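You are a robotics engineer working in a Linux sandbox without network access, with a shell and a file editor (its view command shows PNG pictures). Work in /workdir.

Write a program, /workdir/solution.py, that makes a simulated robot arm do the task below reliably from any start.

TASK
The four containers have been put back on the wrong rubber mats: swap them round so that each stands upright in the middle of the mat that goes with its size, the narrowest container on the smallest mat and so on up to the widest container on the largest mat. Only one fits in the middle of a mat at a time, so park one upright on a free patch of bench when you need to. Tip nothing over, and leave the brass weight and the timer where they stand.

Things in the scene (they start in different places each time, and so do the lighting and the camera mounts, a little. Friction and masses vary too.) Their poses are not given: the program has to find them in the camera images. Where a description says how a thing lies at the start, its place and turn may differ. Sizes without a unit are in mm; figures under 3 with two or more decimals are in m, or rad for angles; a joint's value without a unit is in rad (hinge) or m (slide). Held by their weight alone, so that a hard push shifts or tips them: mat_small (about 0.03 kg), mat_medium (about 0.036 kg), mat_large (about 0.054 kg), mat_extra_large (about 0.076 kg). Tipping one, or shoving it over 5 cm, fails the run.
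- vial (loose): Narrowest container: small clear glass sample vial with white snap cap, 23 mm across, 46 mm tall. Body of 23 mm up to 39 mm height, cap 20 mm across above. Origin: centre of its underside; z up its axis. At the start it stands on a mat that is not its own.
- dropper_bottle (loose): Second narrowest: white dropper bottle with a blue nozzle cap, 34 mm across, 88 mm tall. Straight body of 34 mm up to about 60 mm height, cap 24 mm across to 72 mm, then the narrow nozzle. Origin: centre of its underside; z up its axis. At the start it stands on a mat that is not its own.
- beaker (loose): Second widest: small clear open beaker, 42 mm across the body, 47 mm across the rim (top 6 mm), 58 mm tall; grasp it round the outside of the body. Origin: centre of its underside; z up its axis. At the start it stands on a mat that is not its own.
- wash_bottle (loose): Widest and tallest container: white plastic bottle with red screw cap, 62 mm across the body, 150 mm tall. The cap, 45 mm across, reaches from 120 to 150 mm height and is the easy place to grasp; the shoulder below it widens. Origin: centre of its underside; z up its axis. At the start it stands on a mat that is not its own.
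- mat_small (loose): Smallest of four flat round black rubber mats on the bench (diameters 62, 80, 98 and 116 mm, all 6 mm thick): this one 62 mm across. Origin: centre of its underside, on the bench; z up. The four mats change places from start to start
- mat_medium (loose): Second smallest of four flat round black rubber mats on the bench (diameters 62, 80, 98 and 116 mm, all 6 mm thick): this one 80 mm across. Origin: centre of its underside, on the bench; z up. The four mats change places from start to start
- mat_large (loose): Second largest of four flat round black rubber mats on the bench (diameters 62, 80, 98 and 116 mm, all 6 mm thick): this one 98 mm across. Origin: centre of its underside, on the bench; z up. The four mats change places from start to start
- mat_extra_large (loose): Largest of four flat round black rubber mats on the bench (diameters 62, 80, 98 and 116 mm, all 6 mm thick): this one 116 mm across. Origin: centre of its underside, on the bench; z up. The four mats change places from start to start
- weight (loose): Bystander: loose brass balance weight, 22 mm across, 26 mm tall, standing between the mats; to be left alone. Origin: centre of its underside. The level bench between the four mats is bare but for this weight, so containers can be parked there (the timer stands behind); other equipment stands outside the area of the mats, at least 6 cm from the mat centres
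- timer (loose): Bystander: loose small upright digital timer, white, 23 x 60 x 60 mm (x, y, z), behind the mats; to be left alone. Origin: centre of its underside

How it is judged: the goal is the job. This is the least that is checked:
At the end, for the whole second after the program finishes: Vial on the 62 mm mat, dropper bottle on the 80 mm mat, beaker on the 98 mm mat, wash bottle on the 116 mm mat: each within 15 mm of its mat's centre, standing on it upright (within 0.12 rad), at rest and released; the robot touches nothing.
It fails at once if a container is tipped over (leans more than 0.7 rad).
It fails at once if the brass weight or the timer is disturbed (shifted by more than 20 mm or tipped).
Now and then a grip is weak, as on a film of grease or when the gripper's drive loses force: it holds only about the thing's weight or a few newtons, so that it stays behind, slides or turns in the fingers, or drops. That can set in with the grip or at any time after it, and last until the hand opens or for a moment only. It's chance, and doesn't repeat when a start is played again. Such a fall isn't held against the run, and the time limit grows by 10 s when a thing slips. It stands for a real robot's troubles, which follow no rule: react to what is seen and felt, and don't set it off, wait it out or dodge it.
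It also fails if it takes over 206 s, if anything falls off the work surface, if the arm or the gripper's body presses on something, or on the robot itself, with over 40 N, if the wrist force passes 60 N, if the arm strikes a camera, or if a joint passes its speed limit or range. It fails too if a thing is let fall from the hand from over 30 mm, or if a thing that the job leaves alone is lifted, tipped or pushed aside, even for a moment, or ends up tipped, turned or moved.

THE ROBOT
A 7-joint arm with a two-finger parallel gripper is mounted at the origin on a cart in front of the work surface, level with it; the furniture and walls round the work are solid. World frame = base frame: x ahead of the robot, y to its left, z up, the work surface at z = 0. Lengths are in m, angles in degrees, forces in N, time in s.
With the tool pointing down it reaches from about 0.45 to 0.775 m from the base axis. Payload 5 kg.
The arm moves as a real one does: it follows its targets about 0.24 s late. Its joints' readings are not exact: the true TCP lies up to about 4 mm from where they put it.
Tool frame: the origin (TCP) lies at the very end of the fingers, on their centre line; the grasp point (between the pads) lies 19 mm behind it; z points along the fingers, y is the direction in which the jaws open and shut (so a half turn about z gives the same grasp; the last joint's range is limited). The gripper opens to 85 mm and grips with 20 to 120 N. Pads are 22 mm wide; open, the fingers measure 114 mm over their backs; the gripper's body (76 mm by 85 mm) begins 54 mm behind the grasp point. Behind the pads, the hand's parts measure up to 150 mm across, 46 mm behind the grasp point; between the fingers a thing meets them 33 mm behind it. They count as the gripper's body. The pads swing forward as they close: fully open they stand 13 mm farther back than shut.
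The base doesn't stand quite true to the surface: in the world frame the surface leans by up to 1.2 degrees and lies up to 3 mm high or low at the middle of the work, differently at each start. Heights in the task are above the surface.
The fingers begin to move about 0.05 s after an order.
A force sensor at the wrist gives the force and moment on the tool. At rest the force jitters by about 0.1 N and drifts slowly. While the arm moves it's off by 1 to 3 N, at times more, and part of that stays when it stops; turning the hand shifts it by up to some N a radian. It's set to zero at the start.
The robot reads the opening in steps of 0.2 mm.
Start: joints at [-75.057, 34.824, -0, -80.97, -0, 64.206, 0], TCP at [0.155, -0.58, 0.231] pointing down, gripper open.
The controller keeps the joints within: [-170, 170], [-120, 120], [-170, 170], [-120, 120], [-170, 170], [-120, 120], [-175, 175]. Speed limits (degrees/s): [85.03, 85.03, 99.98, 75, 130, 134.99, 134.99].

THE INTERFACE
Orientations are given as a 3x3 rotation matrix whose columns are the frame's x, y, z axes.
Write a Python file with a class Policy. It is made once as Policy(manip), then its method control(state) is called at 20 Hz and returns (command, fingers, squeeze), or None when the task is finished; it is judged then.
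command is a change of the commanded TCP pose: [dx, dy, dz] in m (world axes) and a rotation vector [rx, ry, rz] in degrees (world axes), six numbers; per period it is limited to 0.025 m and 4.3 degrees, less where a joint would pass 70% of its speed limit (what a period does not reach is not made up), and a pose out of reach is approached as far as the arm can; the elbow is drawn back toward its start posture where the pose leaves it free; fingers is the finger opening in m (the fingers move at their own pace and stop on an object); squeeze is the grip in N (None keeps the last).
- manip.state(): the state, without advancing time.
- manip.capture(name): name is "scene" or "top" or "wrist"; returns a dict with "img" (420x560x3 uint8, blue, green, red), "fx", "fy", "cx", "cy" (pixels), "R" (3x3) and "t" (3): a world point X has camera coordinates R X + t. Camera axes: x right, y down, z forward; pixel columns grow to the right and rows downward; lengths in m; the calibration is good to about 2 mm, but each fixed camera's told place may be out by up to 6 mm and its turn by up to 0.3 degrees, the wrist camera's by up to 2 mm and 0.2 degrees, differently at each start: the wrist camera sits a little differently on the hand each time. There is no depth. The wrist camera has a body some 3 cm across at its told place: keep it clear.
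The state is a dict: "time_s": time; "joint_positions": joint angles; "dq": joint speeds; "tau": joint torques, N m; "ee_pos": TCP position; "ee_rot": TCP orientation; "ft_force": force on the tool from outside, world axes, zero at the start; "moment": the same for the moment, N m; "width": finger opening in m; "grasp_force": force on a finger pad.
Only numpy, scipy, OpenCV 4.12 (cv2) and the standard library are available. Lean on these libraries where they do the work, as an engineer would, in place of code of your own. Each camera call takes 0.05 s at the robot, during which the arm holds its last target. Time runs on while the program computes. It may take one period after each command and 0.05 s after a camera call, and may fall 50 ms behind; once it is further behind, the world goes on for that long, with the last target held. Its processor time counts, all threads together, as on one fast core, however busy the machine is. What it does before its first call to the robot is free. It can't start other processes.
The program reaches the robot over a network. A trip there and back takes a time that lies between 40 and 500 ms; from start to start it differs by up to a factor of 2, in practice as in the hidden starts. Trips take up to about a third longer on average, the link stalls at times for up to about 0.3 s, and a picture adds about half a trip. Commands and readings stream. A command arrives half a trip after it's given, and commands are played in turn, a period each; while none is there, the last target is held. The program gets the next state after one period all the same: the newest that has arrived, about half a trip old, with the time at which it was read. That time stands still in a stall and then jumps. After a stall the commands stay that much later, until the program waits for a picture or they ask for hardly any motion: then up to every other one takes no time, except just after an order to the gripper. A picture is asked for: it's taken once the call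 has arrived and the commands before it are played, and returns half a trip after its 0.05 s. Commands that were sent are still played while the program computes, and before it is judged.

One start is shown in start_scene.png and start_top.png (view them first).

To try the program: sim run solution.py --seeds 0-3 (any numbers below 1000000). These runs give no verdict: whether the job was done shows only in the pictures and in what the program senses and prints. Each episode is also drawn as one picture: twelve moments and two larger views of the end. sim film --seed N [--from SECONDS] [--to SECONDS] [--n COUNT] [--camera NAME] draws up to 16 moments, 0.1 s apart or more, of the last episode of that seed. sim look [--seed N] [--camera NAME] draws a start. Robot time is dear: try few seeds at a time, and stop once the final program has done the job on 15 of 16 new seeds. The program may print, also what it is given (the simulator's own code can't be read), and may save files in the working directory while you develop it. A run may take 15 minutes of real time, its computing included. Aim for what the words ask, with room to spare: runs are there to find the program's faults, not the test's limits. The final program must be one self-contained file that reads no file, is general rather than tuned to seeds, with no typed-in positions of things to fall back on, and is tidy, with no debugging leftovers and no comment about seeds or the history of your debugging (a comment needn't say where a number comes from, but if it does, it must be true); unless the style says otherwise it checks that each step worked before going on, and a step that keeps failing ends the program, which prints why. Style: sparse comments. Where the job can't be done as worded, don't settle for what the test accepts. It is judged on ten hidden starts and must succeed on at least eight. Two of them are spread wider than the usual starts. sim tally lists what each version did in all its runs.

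View /workdir/start_scene.png

View /workdir/start_top.png

```bash
cd /workdir; ls -la; sim --help; nproc; python3 -c "import cv2,scipy,numpy;print(cv2.__version__,scipy.__version__,numpy.__version__)"
```

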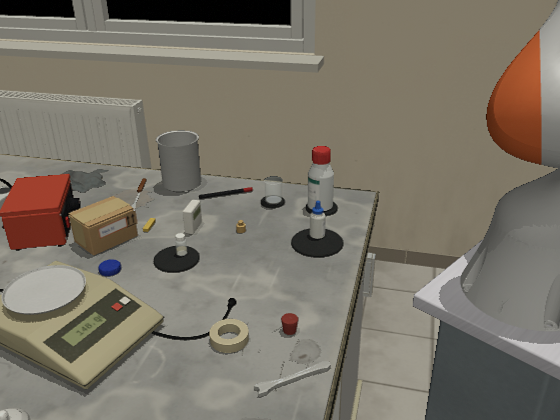

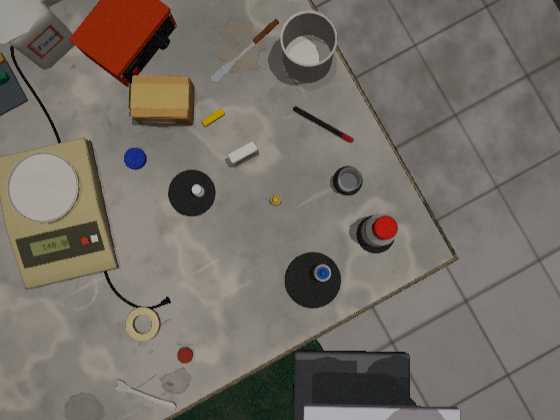

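```text
total 620
drwxr-xr-x  3 agent agent   4096 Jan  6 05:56 .
drwxr-xr-x 23 root  root    4096 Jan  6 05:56 ..
drwxr-xr-x  2 agent agent   4096 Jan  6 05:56 pics
-rw-r--r--  1 agent agent 254710 Jan  1  1970 start_scene.png
-rw-r--r--  1 agent agent 361649 Jan  1  1970 start_top.png
usage: sim [-h] {run,look,film,tally} ...

positional arguments:
  {run,look,film,tally}

options:
  -h, --help            show this help message and exit
4
4.12.0 1.16.1 2.3.5
```

```bash
cd /workdir; for c in run look film tally; do sim $c --help; done; sim look --seed 1; sim look --seed 2 --camera top; ls pics
```

```text
usage: sim run [-h] [--seeds SEEDS] [--film] program

positional arguments:
  program

options:
  -h, --help     show this help message and exit
  --seeds SEEDS
  --film
usage: sim look [-h] [--seed SEED] [--camera CAMERA]

options:
  -h, --help       show this help message and exit
  --seed SEED
  --camera CAMERA
usage: sim film [-h] [--seed SEED] [--from START] [--to STOP] [--n N]
                [--camera CAMERA]

options:
  -h, --help       show this help message and exit
  --seed SEED
  --from START
  --to STOP
  --n N
  --camera CAMERA
usage: sim tally [-h] [program]

positional arguments:
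  program

options:
  -h, --help  show this help message and exit
picture: /workdir/pics/look_1.png
picture: /workdir/pics/look_2.png
look_1.png
look_2.png
```

```bash
cd /workdir; cat > probe.py <<'E'
import numpy as np, cv2, pickle, time
class Policy:
    def __init__(s, m):
        s.m=m
    def control(s, st):
        print(st)
        d={n:s.m.capture(n) for n in ("scene","top","wrist")}
        for n,c in d.items():
            print(n,{k:np.round(v,3).tolist() for k,v in c.items() if k!='img'}, 'pos',-np.array(c['R']).T@c['t'])
        d['st']=st
        pickle.dump(d,open('data/p_%d.pkl'%(time.time()*1000),'wb'))
        return None
E
mkdir -p data; sim run probe.py --seeds 0-7; ls data pics
```

View /workdir/pics/look_1.png

```text
seed 0: ran (1.94 s)
  peaks (forces smoothed over 0.04 s; joint_speed as a share of its limit): {'wrist_N': 0.03, 'joint_speed': 0.0}
  printed:
    {'time_s': 0.0, 'joint_positions': array([-7.50575717e+01,  3.48243330e+01,  1.92292377e-04, -8.09703340e+01,
           -3.53820878e-06,  6.42054740e+01,  1.88360263e-04]), 'dq': array([-0.04929103, -0.02107235, -0.06504404, -0.00097405,  0.02908666,
            0.08245339, -0.00462888]), 'tau': array([-1.32898210e-01, -5.79005293e+01, -5.30092197e-01,  2.39881618e+01,
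           -6.47591189e-01, -1.10293811e-02,  8.10675130e-03]), 'ee_pos': array([ 0.15470802, -0.57970024,  0.23132192]), 'ee_rot': array([[ 2.57847848e-01, -9.66185535e-01,  1.16297058e-06],
           [-9.66185535e-01, -2.57847848e-01,  2.85947078e-06],
           [-2.46290984e-06, -1.86095374e-06, -1.00000000e+00]]), 'ft_force': array([0., 0., 0.]), 'moment': array([-0.00328935, -0.00212767, -0.00494771]), 'grasp_force': 0.0, 'width': 0.085314}
    scene {'fx': 576.02, 'fy': 576.02, 'cx': 273.232, 'cy': 211.4, 'R': [[-0.715, -0.698, -0.031], [-0.33, 0.376, -0.866], [0.616, -0.609, -0.499]], 't': [0.473, 0.129, 1.115]} pos [-0.30593106  0.96068039  0.68327218]
    top {'fx': 664.474, 'fy': 664.474, 'cx': 292.498, 'cy': 215.032, 'R': [[0.003, -1.0, -0.01], [-0.998, -0.002, -0.068], [0.068, 0.01, -0.998]], 't': [0.202, 0.529, 1.319]} pos [0.43758055 0.19068352 1.35411214]
    wrist {'fx': 351.967, 'fy': 351.967, 'cx': 277.369, 'cy': 209.999, 'R': [[-0.966, -0.259, -0.001], [-0.25, 0.932, 0.264], [-0.068, 0.255, -0.965]], 't': [-0.005, 0.545, 0.536]} pos [ 0.16771326 -0.64533926  0.37397983]
seed 1: ran (1.88 s)
  peaks (forces smoothed over 0.04 s; joint_speed as a share of its limit): {'wrist_N': 0.03, 'joint_speed': 0.0}
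  printed:
    {'time_s': 0.0, 'joint_positions': array([-7.50574461e+01,  3.48244394e+01,  1.85247048e-05, -8.09704557e+01,
            3.40052604e-05,  6.42057810e+01, -4.87061315e-05]), 'dq': array([-0.05560025, -0.00585949,  0.06835016,  0.06092812,  0.01180181,
            0.05014287,  0.03843352]), 'tau': array([ 9.65869425e-01, -5.81526691e+01, -7.91011141e-03,  2.38872502e+01,
           -5.90162245e-01,  1.34417855e-02,  7.94586621e-03]), 'ee_pos': array([ 0.15470706, -0.57969755,  0.23132004]), 'ee_rot': array([[ 2.57851284e-01, -9.66184618e-01, -2.34786678e-06],
           [-9.66184618e-01, -2.57851284e-01,  1.15860701e-05],
           [-1.17996832e-05, -7.19010296e-07, -1.00000000e+00]]), 'ft_force': array([0., 0., 0.]), 'moment': array([ 0.00488245, -0.01117081,  0.003305  ]), 'grasp_force': 0.0, 'width': 0.085314}
    scene {'fx': 576.02, 'fy': 576.02, 'cx': 273.232, 'cy': 211.4, 'R': [[-0.689, -0.725, 0.007], [-0.368, 0.341, -0.865], [0.624, -0.598, -0.502]], 't': [0.518, 0.154, 1.11]} pos [-0.27872714  0.98736558  0.68658343]
    top {'fx': 664.474, 'fy': 664.474, 'cx': 292.498, 'cy': 215.032, 'R': [[-0.019, -1.0, 0.007], [-0.999, 0.019, -0.027], [0.027, -0.008, -1.0]], 't': [0.196, 0.492, 1.336]} pos [0.45919969 0.19654183 1.34780217]
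    wrist {'fx': 351.967, 'fy': 351.967, 'cx': 277.369, 'cy': 209.999, 'R': [[-0.966, -0.259, -0.001], [-0.25, 0.932, 0.264], [-0.068, 0.255, -0.965]], 't': [-0.005, 0.545, 0.536]} pos [ 0.16771305 -0.64533924  0.373978  ]
seed 2: ran (2.14 s)
  peaks (forces smoothed over 0.04 s; joint_speed as a share of its limit): {'wrist_N': 0.03, 'joint_speed': 0.0}
  printed:
    {'time_s': 0.0, 'joint_positions': array([-7.50572967e+01,  3.48244407e+01,  9.39389195e-05, -8.09703486e+01,
           -9.54045867e-05,  6.42058773e+01,  3.09981145e-05]), 'dq': array([ 0.03517055,  0.01984859,  0.03924957, -0.03966264,  0.02920767,
            0.0284379 ,  0.01228035]), 'tau': array([-3.91502414e-01, -5.78407576e+01, -6.61323943e-01,  2.40120952e+01,
           -6.56722953e-01, -1.52854680e-02, -1.38735025e-03]), 'ee_pos': array([ 0.15470881, -0.57969748,  0.2313207 ]), 'ee_rot': array([[ 2.57854452e-01, -9.66183772e-01, -3.54394376e-06],
           [-9.66183772e-01, -2.57854452e-01,  1.10960664e-05],
           [-1.16346609e-05,  5.62930834e-07, -1.00000000e+00]]), 'ft_force': array([0., 0., 0.]), 'moment': array([ 0.00122963,  0.00641505, -0.00349387]), 'grasp_force': 0.0, 'width': 0.085314}
    scene {'fx': 576.02, 'fy': 576.02, 'cx': 273.232, 'cy': 211.4, 'R': [[-0.695, -0.719, -0.011], [-0.355, 0.356, -0.865], [0.625, -0.597, -0.502]], 't': [0.479, 0.142, 1.114]} pos [-0.31323885  0.95844915  0.68750445]
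    top {'fx': 664.474, 'fy': 664.474, 'cx': 292.498, 'cy': 215.032, 'R': [[-0.029, -0.999, -0.019], [-0.997, 0.031, -0.069], [0.069, 0.017, -0.997]], 't': [0.206, 0.506, 1.339]} pos [0.41832075 0.16845931 1.37461453]
    wrist {'fx': 351.967, 'fy': 351.967, 'cx': 277.369, 'cy': 209.999, 'R': [[-0.966, -0.259, -0.001], [-0.25, 0.932, 0.264], [-0.068, 0.255, -0.965]], 't': [-0.005, 0.545, 0.536]} pos [ 0.1677145  -0.64534128  0.37397543]
seed 3: ran (1.99 s)
  peaks (forces smoothed over 0.04 s; joint_speed as a share of its limit): {'wrist_N': 0.04, 'joint_speed': 0.0}
  printed:
    {'time_s': 0.0, 'joint_positions': array([-7.50574077e+01,  3.48244204e+01, -1.34505240e-05, -8.09703563e+01,
            1.89646694e-04,  6.42057160e+01,  6.80041204e-05]), 'dq': array([ 9.25660437e-03,  3.01475029e-02, -1.98624773e-02, -4.88183693e-02,
            1.05993809e-02, -7.86288050e-02,  6.94047756e-06]), 'tau': array([-1.18155732e+00, -5.82523252e+01, -1.04663491e+00,  2.38269428e+01,
           -6.87558122e-01,  2.38513125e-02,  9.77193915e-03]), 'ee_pos': array([ 0.15470817, -0.5796985 ,  0.23132086]), 'ee_rot': array([[ 2.57848379e-01, -9.66185393e-01,  5.32727267e-07],
           [-9.66185393e-01, -2.57848379e-01,  9.04161472e-06],
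           [-8.59851321e-06, -2.84607900e-06, -1.00000000e+00]]), 'ft_force': array([0., 0., 0.]), 'moment': array([-0.00324948, -0.00451736, -0.00690784]), 'grasp_force': 0.0, 'width': 0.085314}
    scene {'fx': 576.02, 'fy': 576.02, 'cx': 273.232, 'cy': 211.4, 'R': [[-0.683, -0.731, 0.003], [-0.354, 0.327, -0.876], [0.639, -0.6, -0.482]], 't': [0.496, 0.157, 1.109]} pos [-0.31471695  0.97571451  0.670318  ]
    top {'fx': 664.474, 'fy': 664.474, 'cx': 292.498, 'cy': 215.032, 'R': [[-0.012, -1.0, -0.009], [-0.997, 0.013, -0.071], [0.071, 0.008, -0.997]], 't': [0.197, 0.505, 1.332]} pos [0.41123969 0.17923557 1.36638084]
    wrist {'fx': 351.967, 'fy': 351.967, 'cx': 277.369, 'cy': 209.999, 'R': [[-0.966, -0.259, -0.001], [-0.25, 0.932, 0.264], [-0.068, 0.255, -0.965]], 't': [-0.005, 0.545, 0.536]} pos [ 0.16771366 -0.64534002  0.37397882]
seed 4: ran (2.0 s)
  peaks (forces smoothed over 0.04 s; joint_speed as a share of its limit): {'wrist_N': 0.05, 'joint_speed': 0.0}
  printed:
    {'time_s': 0.0, 'joint_positions': array([-7.50574282e+01,  3.48244414e+01,  6.15895905e-05, -8.09702696e+01,
            5.76476224e-05,  6.42057068e+01, -1.89386528e-04]), 'dq': array([-0.01836298, -0.01909087, -0.02593567,  0.01039257,  0.02016446,
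           -0.04802825, -0.00042819]), 'tau': array([ 7.32783646e-01, -5.82962107e+01, -1.34084555e-01,  2.38285115e+01,
           -6.08897041e-01,  3.24427366e-02, -3.51810844e-03]), 'ee_pos': array([ 0.15470826, -0.57969922,  0.23132119]), 'ee_rot': array([[ 2.57854380e-01, -9.66183791e-01, -4.11884263e-07],
           [-9.66183791e-01, -2.57854380e-01,  7.43725144e-06],
           [-7.29195796e-06, -1.51977196e-06, -1.00000000e+00]]), 'ft_force': array([0., 0., 0.]), 'moment': array([ 0.01283073, -0.00921557,  0.01377874]), 'grasp_force': 0.0, 'width': 0.085314}
    scene {'fx': 576.02, 'fy': 576.02, 'cx': 273.232, 'cy': 211.4, 'R': [[-0.697, -0.717, 0.018], [-0.374, 0.342, -0.862], [0.612, -0.607, -0.507]], 't': [0.5, 0.161, 1.136]} pos [-0.2865406   0.99289704  0.70560464]
    top {'fx': 664.474, 'fy': 664.474, 'cx': 292.498, 'cy': 215.032, 'R': [[-0.033, -0.999, 0.01], [-0.998, 0.032, -0.059], [0.059, -0.012, -0.998]], 't': [0.199, 0.527, 1.32]} pos [0.4548792  0.19801864 1.34717702]
    wrist {'fx': 351.967, 'fy': 351.967, 'cx': 277.369, 'cy': 209.999, 'R': [[-0.966, -0.259, -0.001], [-0.25, 0.932, 0.264], [-0.068, 0.255, -0.965]], 't': [-0.005, 0.545, 0.536]} pos [ 0.16771244 -0.64533858  0.37397808]
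seed 5: ran (2.07 s)
  peaks (forces smoothed over 0.04 s; joint_speed as a share of its limit): {'wrist_N': 0.07, 'joint_speed': 0.0}
  printed:
    {'time_s': 0.0, 'joint_positions': array([-7.50573946e+01,  3.48243212e+01,  3.93073950e-05, -8.09705433e+01,
            8.08376448e-05,  6.42055646e+01, -2.21379296e-04]), 'dq': array([-0.0314126 , -0.04960875,  0.01599336, -0.00754247,  0.01694402,
           -0.0566095 , -0.03243558]), 'tau': array([-2.16931291e-01, -5.76986027e+01, -5.68521167e-01,  2.40600575e+01,
           -6.56530895e-01, -2.93856783e-02,  1.16778980e-02]), 'ee_pos': array([ 0.15470817, -0.57969795,  0.23132073]), 'ee_rot': array([[ 2.57855007e-01, -9.66183624e-01, -3.25201817e-07],
           [-9.66183624e-01, -2.57855007e-01,  7.66441024e-06],
           [-7.48908258e-06, -1.66210188e-06, -1.00000000e+00]]), 'ft_force': array([0., 0., 0.]), 'moment': array([-0.00108434,  0.00290245,  0.00465265]), 'grasp_force': 0.0, 'width': 0.085314}
    scene {'fx': 576.02, 'fy': 576.02, 'cx': 273.232, 'cy': 211.4, 'R': [[-0.691, -0.722, -0.022], [-0.333, 0.346, -0.877], [0.641, -0.599, -0.48]], 't': [0.52, 0.161, 1.11]} pos [-0.29901339  0.98422224  0.6861538 ]
    top {'fx': 664.474, 'fy': 664.474, 'cx': 292.498, 'cy': 215.032, 'R': [[-0.02, -1.0, -0.015], [-0.997, 0.021, -0.076], [0.076, 0.013, -0.997]], 't': [0.198, 0.513, 1.335]} pos [0.4140097  0.16986204 1.37249078]
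    wrist {'fx': 351.967, 'fy': 351.967, 'cx': 277.369, 'cy': 209.999, 'R': [[-0.966, -0.259, -0.001], [-0.25, 0.932, 0.264], [-0.068, 0.255, -0.965]], 't': [-0.005, 0.545, 0.536]} pos [ 0.16771459 -0.64534145  0.37397666]
seed 6: ran (2.0 s)
  peaks (forces smoothed over 0.04 s; joint_speed as a share of its limit): {'wrist_N': 0.03, 'joint_speed': 0.0}
  printed:
    {'time_s': 0.0, 'joint_positions': array([-7.50575862e+01,  3.48243003e+01,  3.45096031e-05, -8.09704199e+01,
           -1.36916139e-04,  6.42058535e+01, -2.59480321e-05]), 'dq': array([ 0.00567758, -0.022867  , -0.02411229,  0.02968084,  0.02292879,
            0.00060856,  0.00320843]), 'tau': array([ 7.76115259e-01, -5.80185769e+01, -1.04909615e-01,  2.39376110e+01,
           -6.15147796e-01,  3.60094305e-03,  1.88217240e-03]), 'ee_pos': array([ 0.15470508, -0.57969832,  0.23132172]), 'ee_rot': array([[ 2.57850013e-01, -9.66184957e-01, -4.32822056e-06],
           [-9.66184957e-01, -2.57850013e-01,  9.20802324e-06],
           [-1.00126853e-05,  1.80757268e-06, -1.00000000e+00]]), 'ft_force': array([0., 0., 0.]), 'moment': array([0.0056448, 0.0020542, 0.0026181]), 'grasp_force': 0.0, 'width': 0.085314}
    scene {'fx': 576.02, 'fy': 576.02, 'cx': 273.232, 'cy': 211.4, 'R': [[-0.707, -0.707, -0.012], [-0.346, 0.361, -0.866], [0.617, -0.608, -0.5]], 't': [0.515, 0.162, 1.133]} pos [-0.27837076  0.99365383  0.7136097 ]
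    top {'fx': 664.474, 'fy': 664.474, 'cx': 292.498, 'cy': 215.032, 'R': [[0.024, -1.0, -0.007], [-0.999, -0.023, -0.049], [0.049, 0.008, -0.999]], 't': [0.169, 0.512, 1.353]} pos [0.44089726 0.16994668 1.3778925 ]
    wrist {'fx': 351.967, 'fy': 351.967, 'cx': 277.369, 'cy': 209.999, 'R': [[-0.966, -0.259, -0.001], [-0.25, 0.932, 0.264], [-0.068, 0.255, -0.965]], 't': [-0.005, 0.545, 0.536]} pos [ 0.16771324 -0.64533931  0.37397837]
seed 7: ran (1.91 s)
  peaks (forces smoothed over 0.04 s; joint_speed as a share of its limit): {'wrist_N': 0.02, 'joint_speed': 0.0}
  printed:
    {'time_s': 0.0, 'joint_positions': array([-7.50575351e+01,  3.48244471e+01,  4.01465270e-06, -8.09705887e+01,
            4.75722906e-05,  6.42056069e+01, -2.81312984e-05]), 'dq': array([-0.00474415,  0.00819409,  0.04676599, -0.02245617,  0.01910912,
            0.03176058, -0.02314112]), 'tau': array([-7.38653830e-01, -5.78147997e+01, -8.40002958e-01,  2.40315425e+01,
           -6.77216876e-01, -2.74709135e-02,  8.75023200e-03]), 'ee_pos': array([ 0.15470603, -0.57969761,  0.23131912]), 'ee_rot': array([[ 2.57849134e-01, -9.66185191e-01, -2.13146363e-06],
           [-9.66185191e-01, -2.57849134e-01,  1.10412149e-05],
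           [-1.12174544e-05, -7.87579105e-07, -1.00000000e+00]]), 'ft_force': array([0., 0., 0.]), 'moment': array([-0.00689046,  0.00461444,  0.0125008 ]), 'grasp_force': 0.0, 'width': 0.085314}
    scene {'fx': 576.02, 'fy': 576.02, 'cx': 273.232, 'cy': 211.4, 'R': [[-0.694, -0.72, -0.03], [-0.321, 0.345, -0.882], [0.645, -0.602, -0.47]], 't': [0.487, 0.158, 1.109]} pos [-0.32639513  0.96398988  0.67485281]
    top {'fx': 664.474, 'fy': 664.474, 'cx': 292.498, 'cy': 215.032, 'R': [[-0.016, -1.0, 0.01], [-0.998, 0.015, -0.06], [0.059, -0.011, -0.998]], 't': [0.175, 0.502, 1.319]} pos [0.425612   0.18216451 1.34422721]
    wrist {'fx': 351.967, 'fy': 351.967, 'cx': 277.369, 'cy': 209.999, 'R': [[-0.966, -0.259, -0.001], [-0.25, 0.932, 0.264], [-0.068, 0.255, -0.965]], 't': [-0.005, 0.545, 0.536]} pos [ 0.16771234 -0.64533837  0.37397718]
8 run
data:
p_1799215058280.pkl
p_1799215058412.pkl
p_1799215059519.pkl
p_1799215059858.pkl
p_1799215065932.pkl
p_1799215066440.pkl
p_1799215068026.pkl
p_1799215068203.pkl

pics:
look_1.png
look_2.png
```

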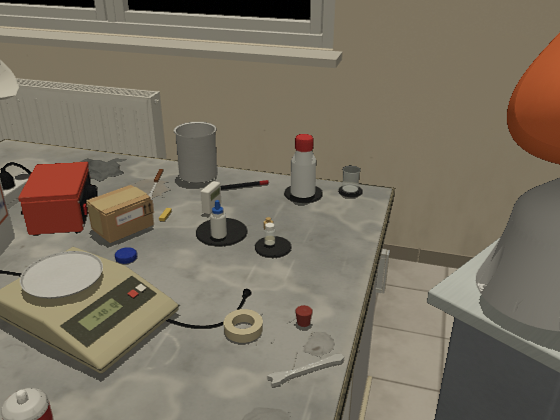

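```bash
cd /workdir; cat > tile.py <<'E'
import pickle,glob,cv2,numpy as np
T=[];W=[]
for f in sorted(glob.glob('data/p_*.pkl')):
    d=pickle.load(open(f,'rb')); c=d['top']
    R=np.array(c['R']);t=np.array(c['t']);K=np.array([[c['fx'],0,c['cx']],[0,c['fy'],c['cy']],[0,0,1]])
    # ortho: col = (0.55-y)/s, row=(0.9-x)/s
    s=.0014
    A=np.array([[0,-s,.9],[-s,0,.5],[0,0,1]])
    H=K@np.c_[R[:,0],R[:,1],t]@A
    o=cv2.warpPerspective(c['img'],H,(500,480),flags=cv2.WARP_INVERSE_MAP|cv2.INTER_CUBIC)
    for x in np.arange(.3,.9,.1):
        for y in np.arange(-.1,.5,.1):
            cv2.circle(o,(int((.5-y)/s),int((.9-x)/s)),1,(0,255,0),-1)
    for r in (.45,.775): cv2.circle(o,(int(.5/s),int(.9/s)),int(r/s),(255,255,0),1)
    T.append(o);W.append(d['wrist']['img'])
cv2.imwrite('pics/t.png',np.vstack([np.hstack(T[:4]),np.hstack(T[4:8])]))
cv2.imwrite('pics/w.png',W[0])
E
python3 tile.py; ls pics/8* ; ls -R . | head -50
```

View /workdir/pics/t.png

View /workdir/pics/w.png

```text
.:
data
pics
probe.py
start_scene.png
start_top.png
tile.py

./data:
p_1799215058280.pkl
p_1799215058412.pkl
p_1799215059519.pkl
p_1799215059858.pkl
p_1799215065932.pkl
p_1799215066440.pkl
p_1799215068026.pkl
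p_1799215068203.pkl

./pics:
look_1.png
look_2.png
t.png
w.png
ls: cannot access 'pics/8*': No such file or directory
```

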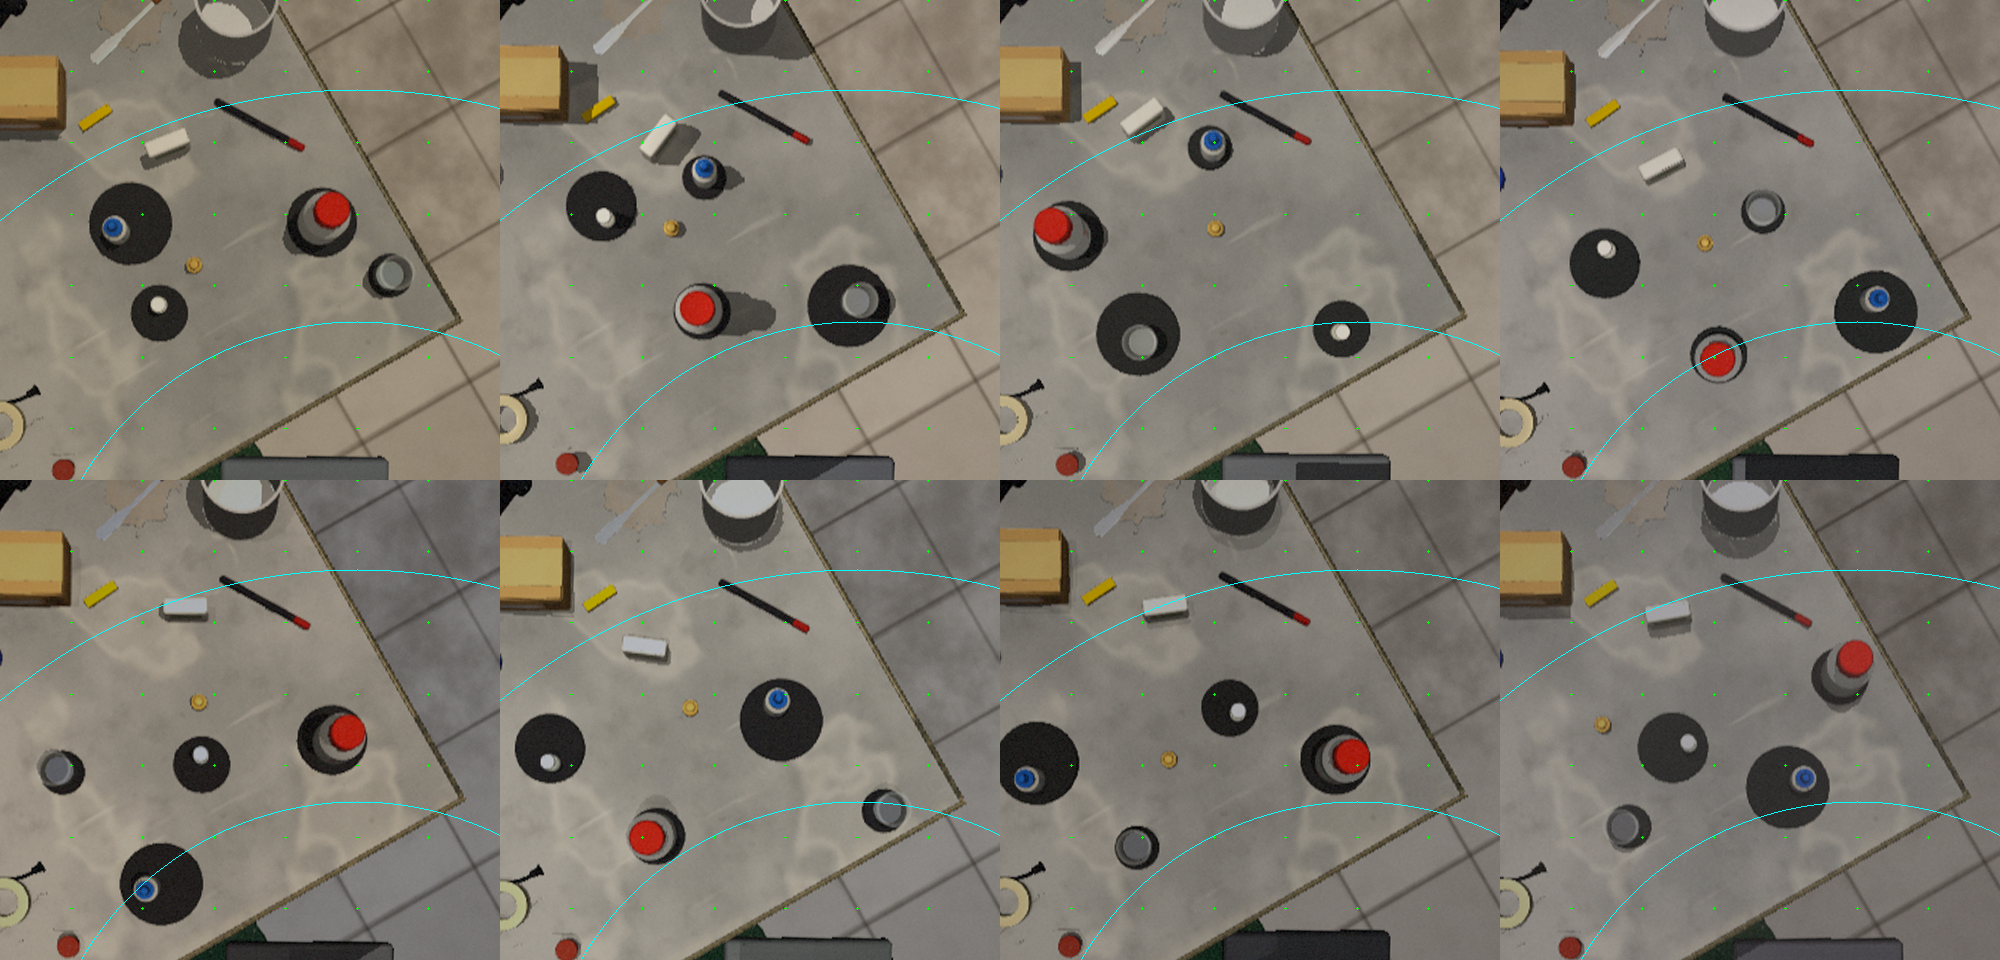

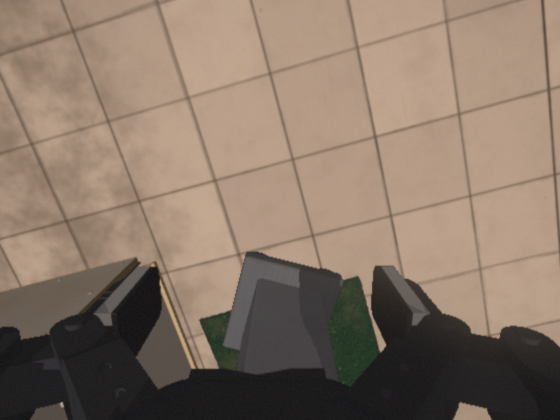

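```bash
cd /workdir; cat > z.py <<'E'
import pickle,glob,cv2,numpy as np
T=[]
for f in sorted(glob.glob('data/p_*.pkl'))[:4]:
    d=pickle.load(open(f,'rb')); c=d['top']
    T.append(cv2.resize(c['img'][100:340,150:450],None,fx=3,fy=3,interpolation=cv2.INTER_NEAREST))
cv2.imwrite('pics/t.png',np.vstack([np.hstack(T[:2]),np.hstack(T[2:])]))
E
python3 z.py
cat > probe2.py <<'E'
import numpy as np, cv2, pickle, time
from scipy.spatial.transform import Rotation as Ro
class Policy:
    def __init__(s, m):
        s.m=m; s.g=s.run()
    def control(s, st):
        s.st=st
        return next(s.g,None)
    def go(s,r,a,z,T):
        n=int(T*20); q0=s.q.copy(); q1=np.array([r,a,z])
        P=lambda q:np.array([q[0]*np.cos(q[1]),q[0]*np.sin(q[1]),q[2]])
        for i in range(1,n+1):
            u=.5-.5*np.cos(np.pi*i/n); q=q0+(q1-q0)*u
            c=np.r_[P(q)-P(s.q),0,0,np.degrees(q[1]-s.q[1])]; s.q=q
            yield c,.085,40
        L=[]
        for i in range(30):
            L.append((s.st['time_s'],np.linalg.norm(s.st['ee_pos']-P(s.q))*1000))
            yield np.zeros(6),.085,40
        print(np.round(L[::3],2).tolist(), s.st['joint_positions'].round(1), s.st['ft_force'].round(2))
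    def run(s):
        p=s.st['ee_pos']; s.q=np.array([np.hypot(*p[:2]),np.arctan2(p[1],p[0]),p[2]])
        d={'top':s.m.capture('top'),'scene':s.m.capture('scene'),'w':[]}
        for k,(r,a,z,T) in enumerate([(.5,0,.2,3),(.5,.35,.2,1.2),(.5,.7,.2,1.2),(.62,.6,.2,1.2),(.62,.3,.2,1.2),(.62,.05,.2,1.2)]):
            yield from s.go(r,a,z,T)
            t=s.st['time_s']
            d['w'].append(s.m.capture('wrist'))
            print('cap',t,s.m.state()['time_s'])
        pickle.dump(d,open('data/t_%d.pkl'%(time.time()*1000),'wb'))
E
sim run probe2.py --seeds 10-13
```

View /workdir/pics/t.png

```text
seed 10: ran (21.91 s)
  peaks (forces smoothed over 0.04 s; joint_speed as a share of its limit): {'wrist_N': 1.05, 'joint_speed': 0.38}
  printed:
    [[3.42, 44.38], [3.59, 21.22], [3.73, 8.95], [3.89, 2.81], [4.01, 1.14], [4.18, 0.28], [4.33, 0.08], [4.48, 0.03], [4.62, 0.01], [4.78, 0.01]] [  -9.3   25.8   11.9 -101.5   -6.4   53.4    5.3] [ 0.15 -0.59 -0.07]
    cap 4.8 5.3833
    [[6.57, 57.8], [6.72, 29.66], [6.88, 11.97], [7.02, 3.98], [7.17, 1.33], [7.33, 0.36], [7.47, 0.12], [7.59, 0.04], [7.78, 0.01], [7.91, 0.01]] [  13.2   25.6    8.7 -101.5   -4.7   53.2    3.9] [ 0.37 -0.64  0.05]
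    cap 8.0833 8.4
    [[9.61, 46.58], [9.76, 22.62], [9.91, 8.41], [10.06, 2.72], [10.21, 0.84], [10.36, 0.25], [10.48, 0.09], [10.66, 0.02], [10.81, 0.01], [10.97, 0.01]] [  34.2   25.6    7.6 -101.5   -4.1   53.2    3.3] [ 0.43 -0.52 -0.05]
    cap 11.1167 11.5083
    [[12.72, 36.11], [12.89, 16.25], [12.96, 10.68], [13.19, 1.95], [13.34, 0.61], [13.49, 0.18], [13.65, 0.05], [13.78, 0.02], [13.94, 0.01], [14.08, 0.01]] [ 33.3  39.3   1.7 -78.4  -1.2  62.3   0.8] [ 0.34 -0.51  0.02]
    cap 14.25 14.575
    [[15.78, 46.25], [15.9, 26.91], [16.05, 10.56], [16.24, 2.57], [16.38, 0.89], [16.52, 0.27], [16.68, 0.08], [16.83, 0.02], [16.99, 0.01], [17.12, 0.01]] [ 18.5  39.3  -2.1 -78.4   1.5  62.3  -1. ] [ 0.21 -0.45 -0.12]
    cap 17.2917 17.5833
    [[18.77, 39.89], [18.93, 18.13], [19.08, 6.51], [19.23, 2.1], [19.37, 0.74], [19.53, 0.2], [19.68, 0.06], [19.83, 0.02], [19.98, 0.01], [20.1, 0.01]] [  4.8  39.3  -3.  -78.4   2.1  62.3  -1.4] [ 0.1  -0.44 -0.13]
    cap 20.2833 20.525
seed 11: ran (22.28 s)
  peaks (forces smoothed over 0.04 s; joint_speed as a share of its limit): {'wrist_N': 1.39, 'joint_speed': 0.36}
  printed:
    [[3.54, 38.99], [3.68, 20.3], [3.72, 16.86], [4.0, 2.32], [4.12, 0.87], [4.29, 0.24], [4.43, 0.08], [4.6, 0.02], [4.75, 0.02], [4.9, 0.01]] [  -9.3   25.8   11.9 -101.5   -6.4   53.4    5.3] [ 0.39 -0.01  0.05]
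    cap 5.05 5.5417
    [[6.73, 52.89], [6.85, 32.24], [7.04, 10.06], [7.18, 3.74], [7.3, 1.42], [7.48, 0.33], [7.62, 0.11], [7.78, 0.03], [7.93, 0.01], [8.07, 0.01]] [  13.3   25.6    8.6 -101.5   -4.7   53.2    3.8] [ 0.42 -0.    0.11]
    cap 8.2417 8.5583
    [[9.74, 55.32], [9.91, 27.65], [10.07, 10.42], [10.21, 3.67], [10.37, 1.08], [10.52, 0.33], [10.63, 0.13], [10.77, 0.04], [10.96, 0.01], [11.1, 0.01]] [  34.1   25.6    7.7 -101.5   -4.1   53.2    3.4] [0.6  0.19 0.09]
    cap 11.2583 11.5667
    [[12.78, 41.08], [12.93, 21.5], [13.09, 8.07], [13.23, 2.85], [13.38, 0.9], [13.53, 0.27], [13.67, 0.09], [13.84, 0.03], [13.99, 0.01], [14.11, 0.0]] [ 33.3  39.3   1.7 -78.4  -1.2  62.3   0.8] [0.22 0.28 0.04]
    cap 14.275 14.675
    [[15.88, 75.47], [16.03, 42.95], [16.17, 21.71], [16.33, 6.92], [16.48, 2.24], [16.62, 0.72], [16.75, 0.26], [16.9, 0.08], [17.08, 0.02], [17.23, 0.0]] [ 18.6  39.3  -2.2 -78.4   1.6  62.3  -1.1] [0.1  0.41 0.1 ]
    cap 17.3667 17.7917
    [[19.0, 55.12], [19.14, 34.86], [19.27, 18.2], [19.43, 6.27], [19.59, 1.9], [19.73, 0.67], [19.89, 0.17], [20.03, 0.06], [20.19, 0.01], [20.34, 0.0]] [  4.9  39.3  -3.2 -78.4   2.3  62.3  -1.5] [0.36 0.18 0.11]
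    cap 20.4833 20.9083
seed 12: ran (21.51 s)
  peaks (forces smoothed over 0.04 s; joint_speed as a share of its limit): {'wrist_N': 2.25, 'joint_speed': 0.38}
  printed:
    [[3.43, 45.98], [3.58, 24.71], [3.72, 11.07], [3.87, 4.06], [4.03, 1.13], [4.18, 0.34], [4.32, 0.11], [4.48, 0.03], [4.62, 0.02], [4.78, 0.01]] [  -9.    25.8   11.5 -101.5   -6.2   53.3    5.1] [-0.02 -0.17  0.06]
    cap 4.9333 5.3083
    [[6.5, 45.04], [6.66, 20.51], [6.81, 7.43], [6.95, 2.55], [7.02, 1.42], [7.24, 0.25], [7.39, 0.08], [7.56, 0.02], [7.71, 0.01], [7.85, 0.01]] [  13.3   25.6    8.6 -101.5   -4.6   53.2    3.8] [ 0.23 -0.23  0.28]
    cap 8.0083 8.3
    [[9.5, 43.44], [9.65, 20.49], [9.79, 7.91], [9.95, 2.39], [10.09, 0.78], [10.25, 0.22], [10.39, 0.07], [10.55, 0.02], [10.7, 0.01], [10.84, 0.01]] [  34.2   25.6    7.6 -101.5   -4.1   53.2    3.3] [ 0.29 -0.16  0.04]
    cap 10.9833 11.2667
    [[12.47, 33.16], [12.62, 15.62], [12.75, 6.4], [12.88, 2.53], [13.07, 0.57], [13.22, 0.17], [13.36, 0.06], [13.51, 0.02], [13.66, 0.01], [13.81, 0.0]] [ 33.4  39.3   1.6 -78.4  -1.2  62.3   0.8] [-0.02  0.02  0.11]
    cap 13.9667 14.2333
    [[15.41, 51.14], [15.58, 21.76], [15.72, 8.33], [15.88, 2.57], [16.02, 0.89], [16.18, 0.24], [16.33, 0.07], [16.48, 0.02], [16.63, 0.01], [16.78, 0.0]] [ 18.5  39.3  -2.1 -78.4   1.5  62.3  -1. ] [-0.01 -0.08  0.21]
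    cap 16.9333 17.1917
    [[18.38, 41.24], [18.54, 18.13], [18.69, 6.51], [18.84, 2.1], [18.98, 0.69], [19.13, 0.21], [19.29, 0.06], [19.44, 0.02], [19.59, 0.01], [19.72, 0.0]] [  4.8  39.3  -3.  -78.4   2.1  62.3  -1.4] [0.12 0.06 0.2 ]
    cap 19.8917 20.15
seed 13: ran (21.35 s)
  peaks (forces smoothed over 0.04 s; joint_speed as a share of its limit): {'wrist_N': 1.06, 'joint_speed': 0.36}
  printed:
    [[3.33, 25.06], [3.48, 11.19], [3.62, 3.85], [3.78, 1.14], [3.92, 0.39], [4.08, 0.1], [4.21, 0.04], [4.38, 0.02], [4.53, 0.02], [4.68, 0.02]] [  -8.6   25.7   11.  -101.5   -5.9   53.3    4.9] [ 0.39 -0.56  0.09]
    cap 4.825 5.05
    [[6.24, 37.6], [6.39, 16.66], [6.53, 6.17], [6.7, 1.72], [6.78, 0.89], [7.0, 0.15], [7.15, 0.04], [7.29, 0.02], [7.45, 0.01], [7.6, 0.01]] [  13.2   25.6    8.8 -101.5   -4.7   53.2    3.9] [ 0.61 -0.67  0.13]
    cap 7.75 8.075
    [[9.28, 36.73], [9.43, 16.37], [9.58, 5.71], [9.73, 1.81], [9.88, 0.55], [10.03, 0.16], [10.18, 0.05], [10.33, 0.01], [10.48, 0.01], [10.62, 0.01]] [  34.3   25.5    7.4 -101.5   -4.    53.2    3.3] [ 0.95 -0.53  0.14]
    cap 10.7833 11.0167
    [[12.22, 32.79], [12.34, 17.93], [12.52, 5.64], [12.66, 1.96], [12.82, 0.57], [12.97, 0.17], [13.12, 0.05], [13.26, 0.02], [13.41, 0.01], [13.51, 0.01]] [ 33.3  39.3   1.7 -78.4  -1.2  62.3   0.8] [ 0.58 -0.57  0.1 ]
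    cap 13.5083 14.075
    [[15.28, 37.09], [15.42, 17.69], [15.58, 5.4], [15.73, 1.72], [15.87, 0.6], [16.03, 0.16], [16.18, 0.05], [16.33, 0.02], [16.48, 0.01], [16.62, 0.01]] [ 18.5  39.3  -2.1 -78.4   1.5  62.3  -1. ] [ 0.55 -0.28 -0.03]
    cap 16.775 16.9917
    [[18.2, 35.46], [18.35, 17.09], [18.5, 6.67], [18.64, 2.35], [18.8, 0.68], [18.95, 0.21], [19.09, 0.07], [19.24, 0.03], [19.38, 0.01], [19.55, 0.01]] [  4.8  39.3  -3.  -78.4   2.2  62.3  -1.4] [ 0.47 -0.27 -0.15]
    cap 19.7 20.0083
seed 10 drawn, picture: /workdir/pics/film_12_10.png
seed 11 drawn, picture: /workdir/pics/film_12_11.png
seed 12 drawn, picture: /workdir/pics/film_12_12.png
seed 13 drawn, picture: /workdir/pics/film_12_13.png
4 run
```

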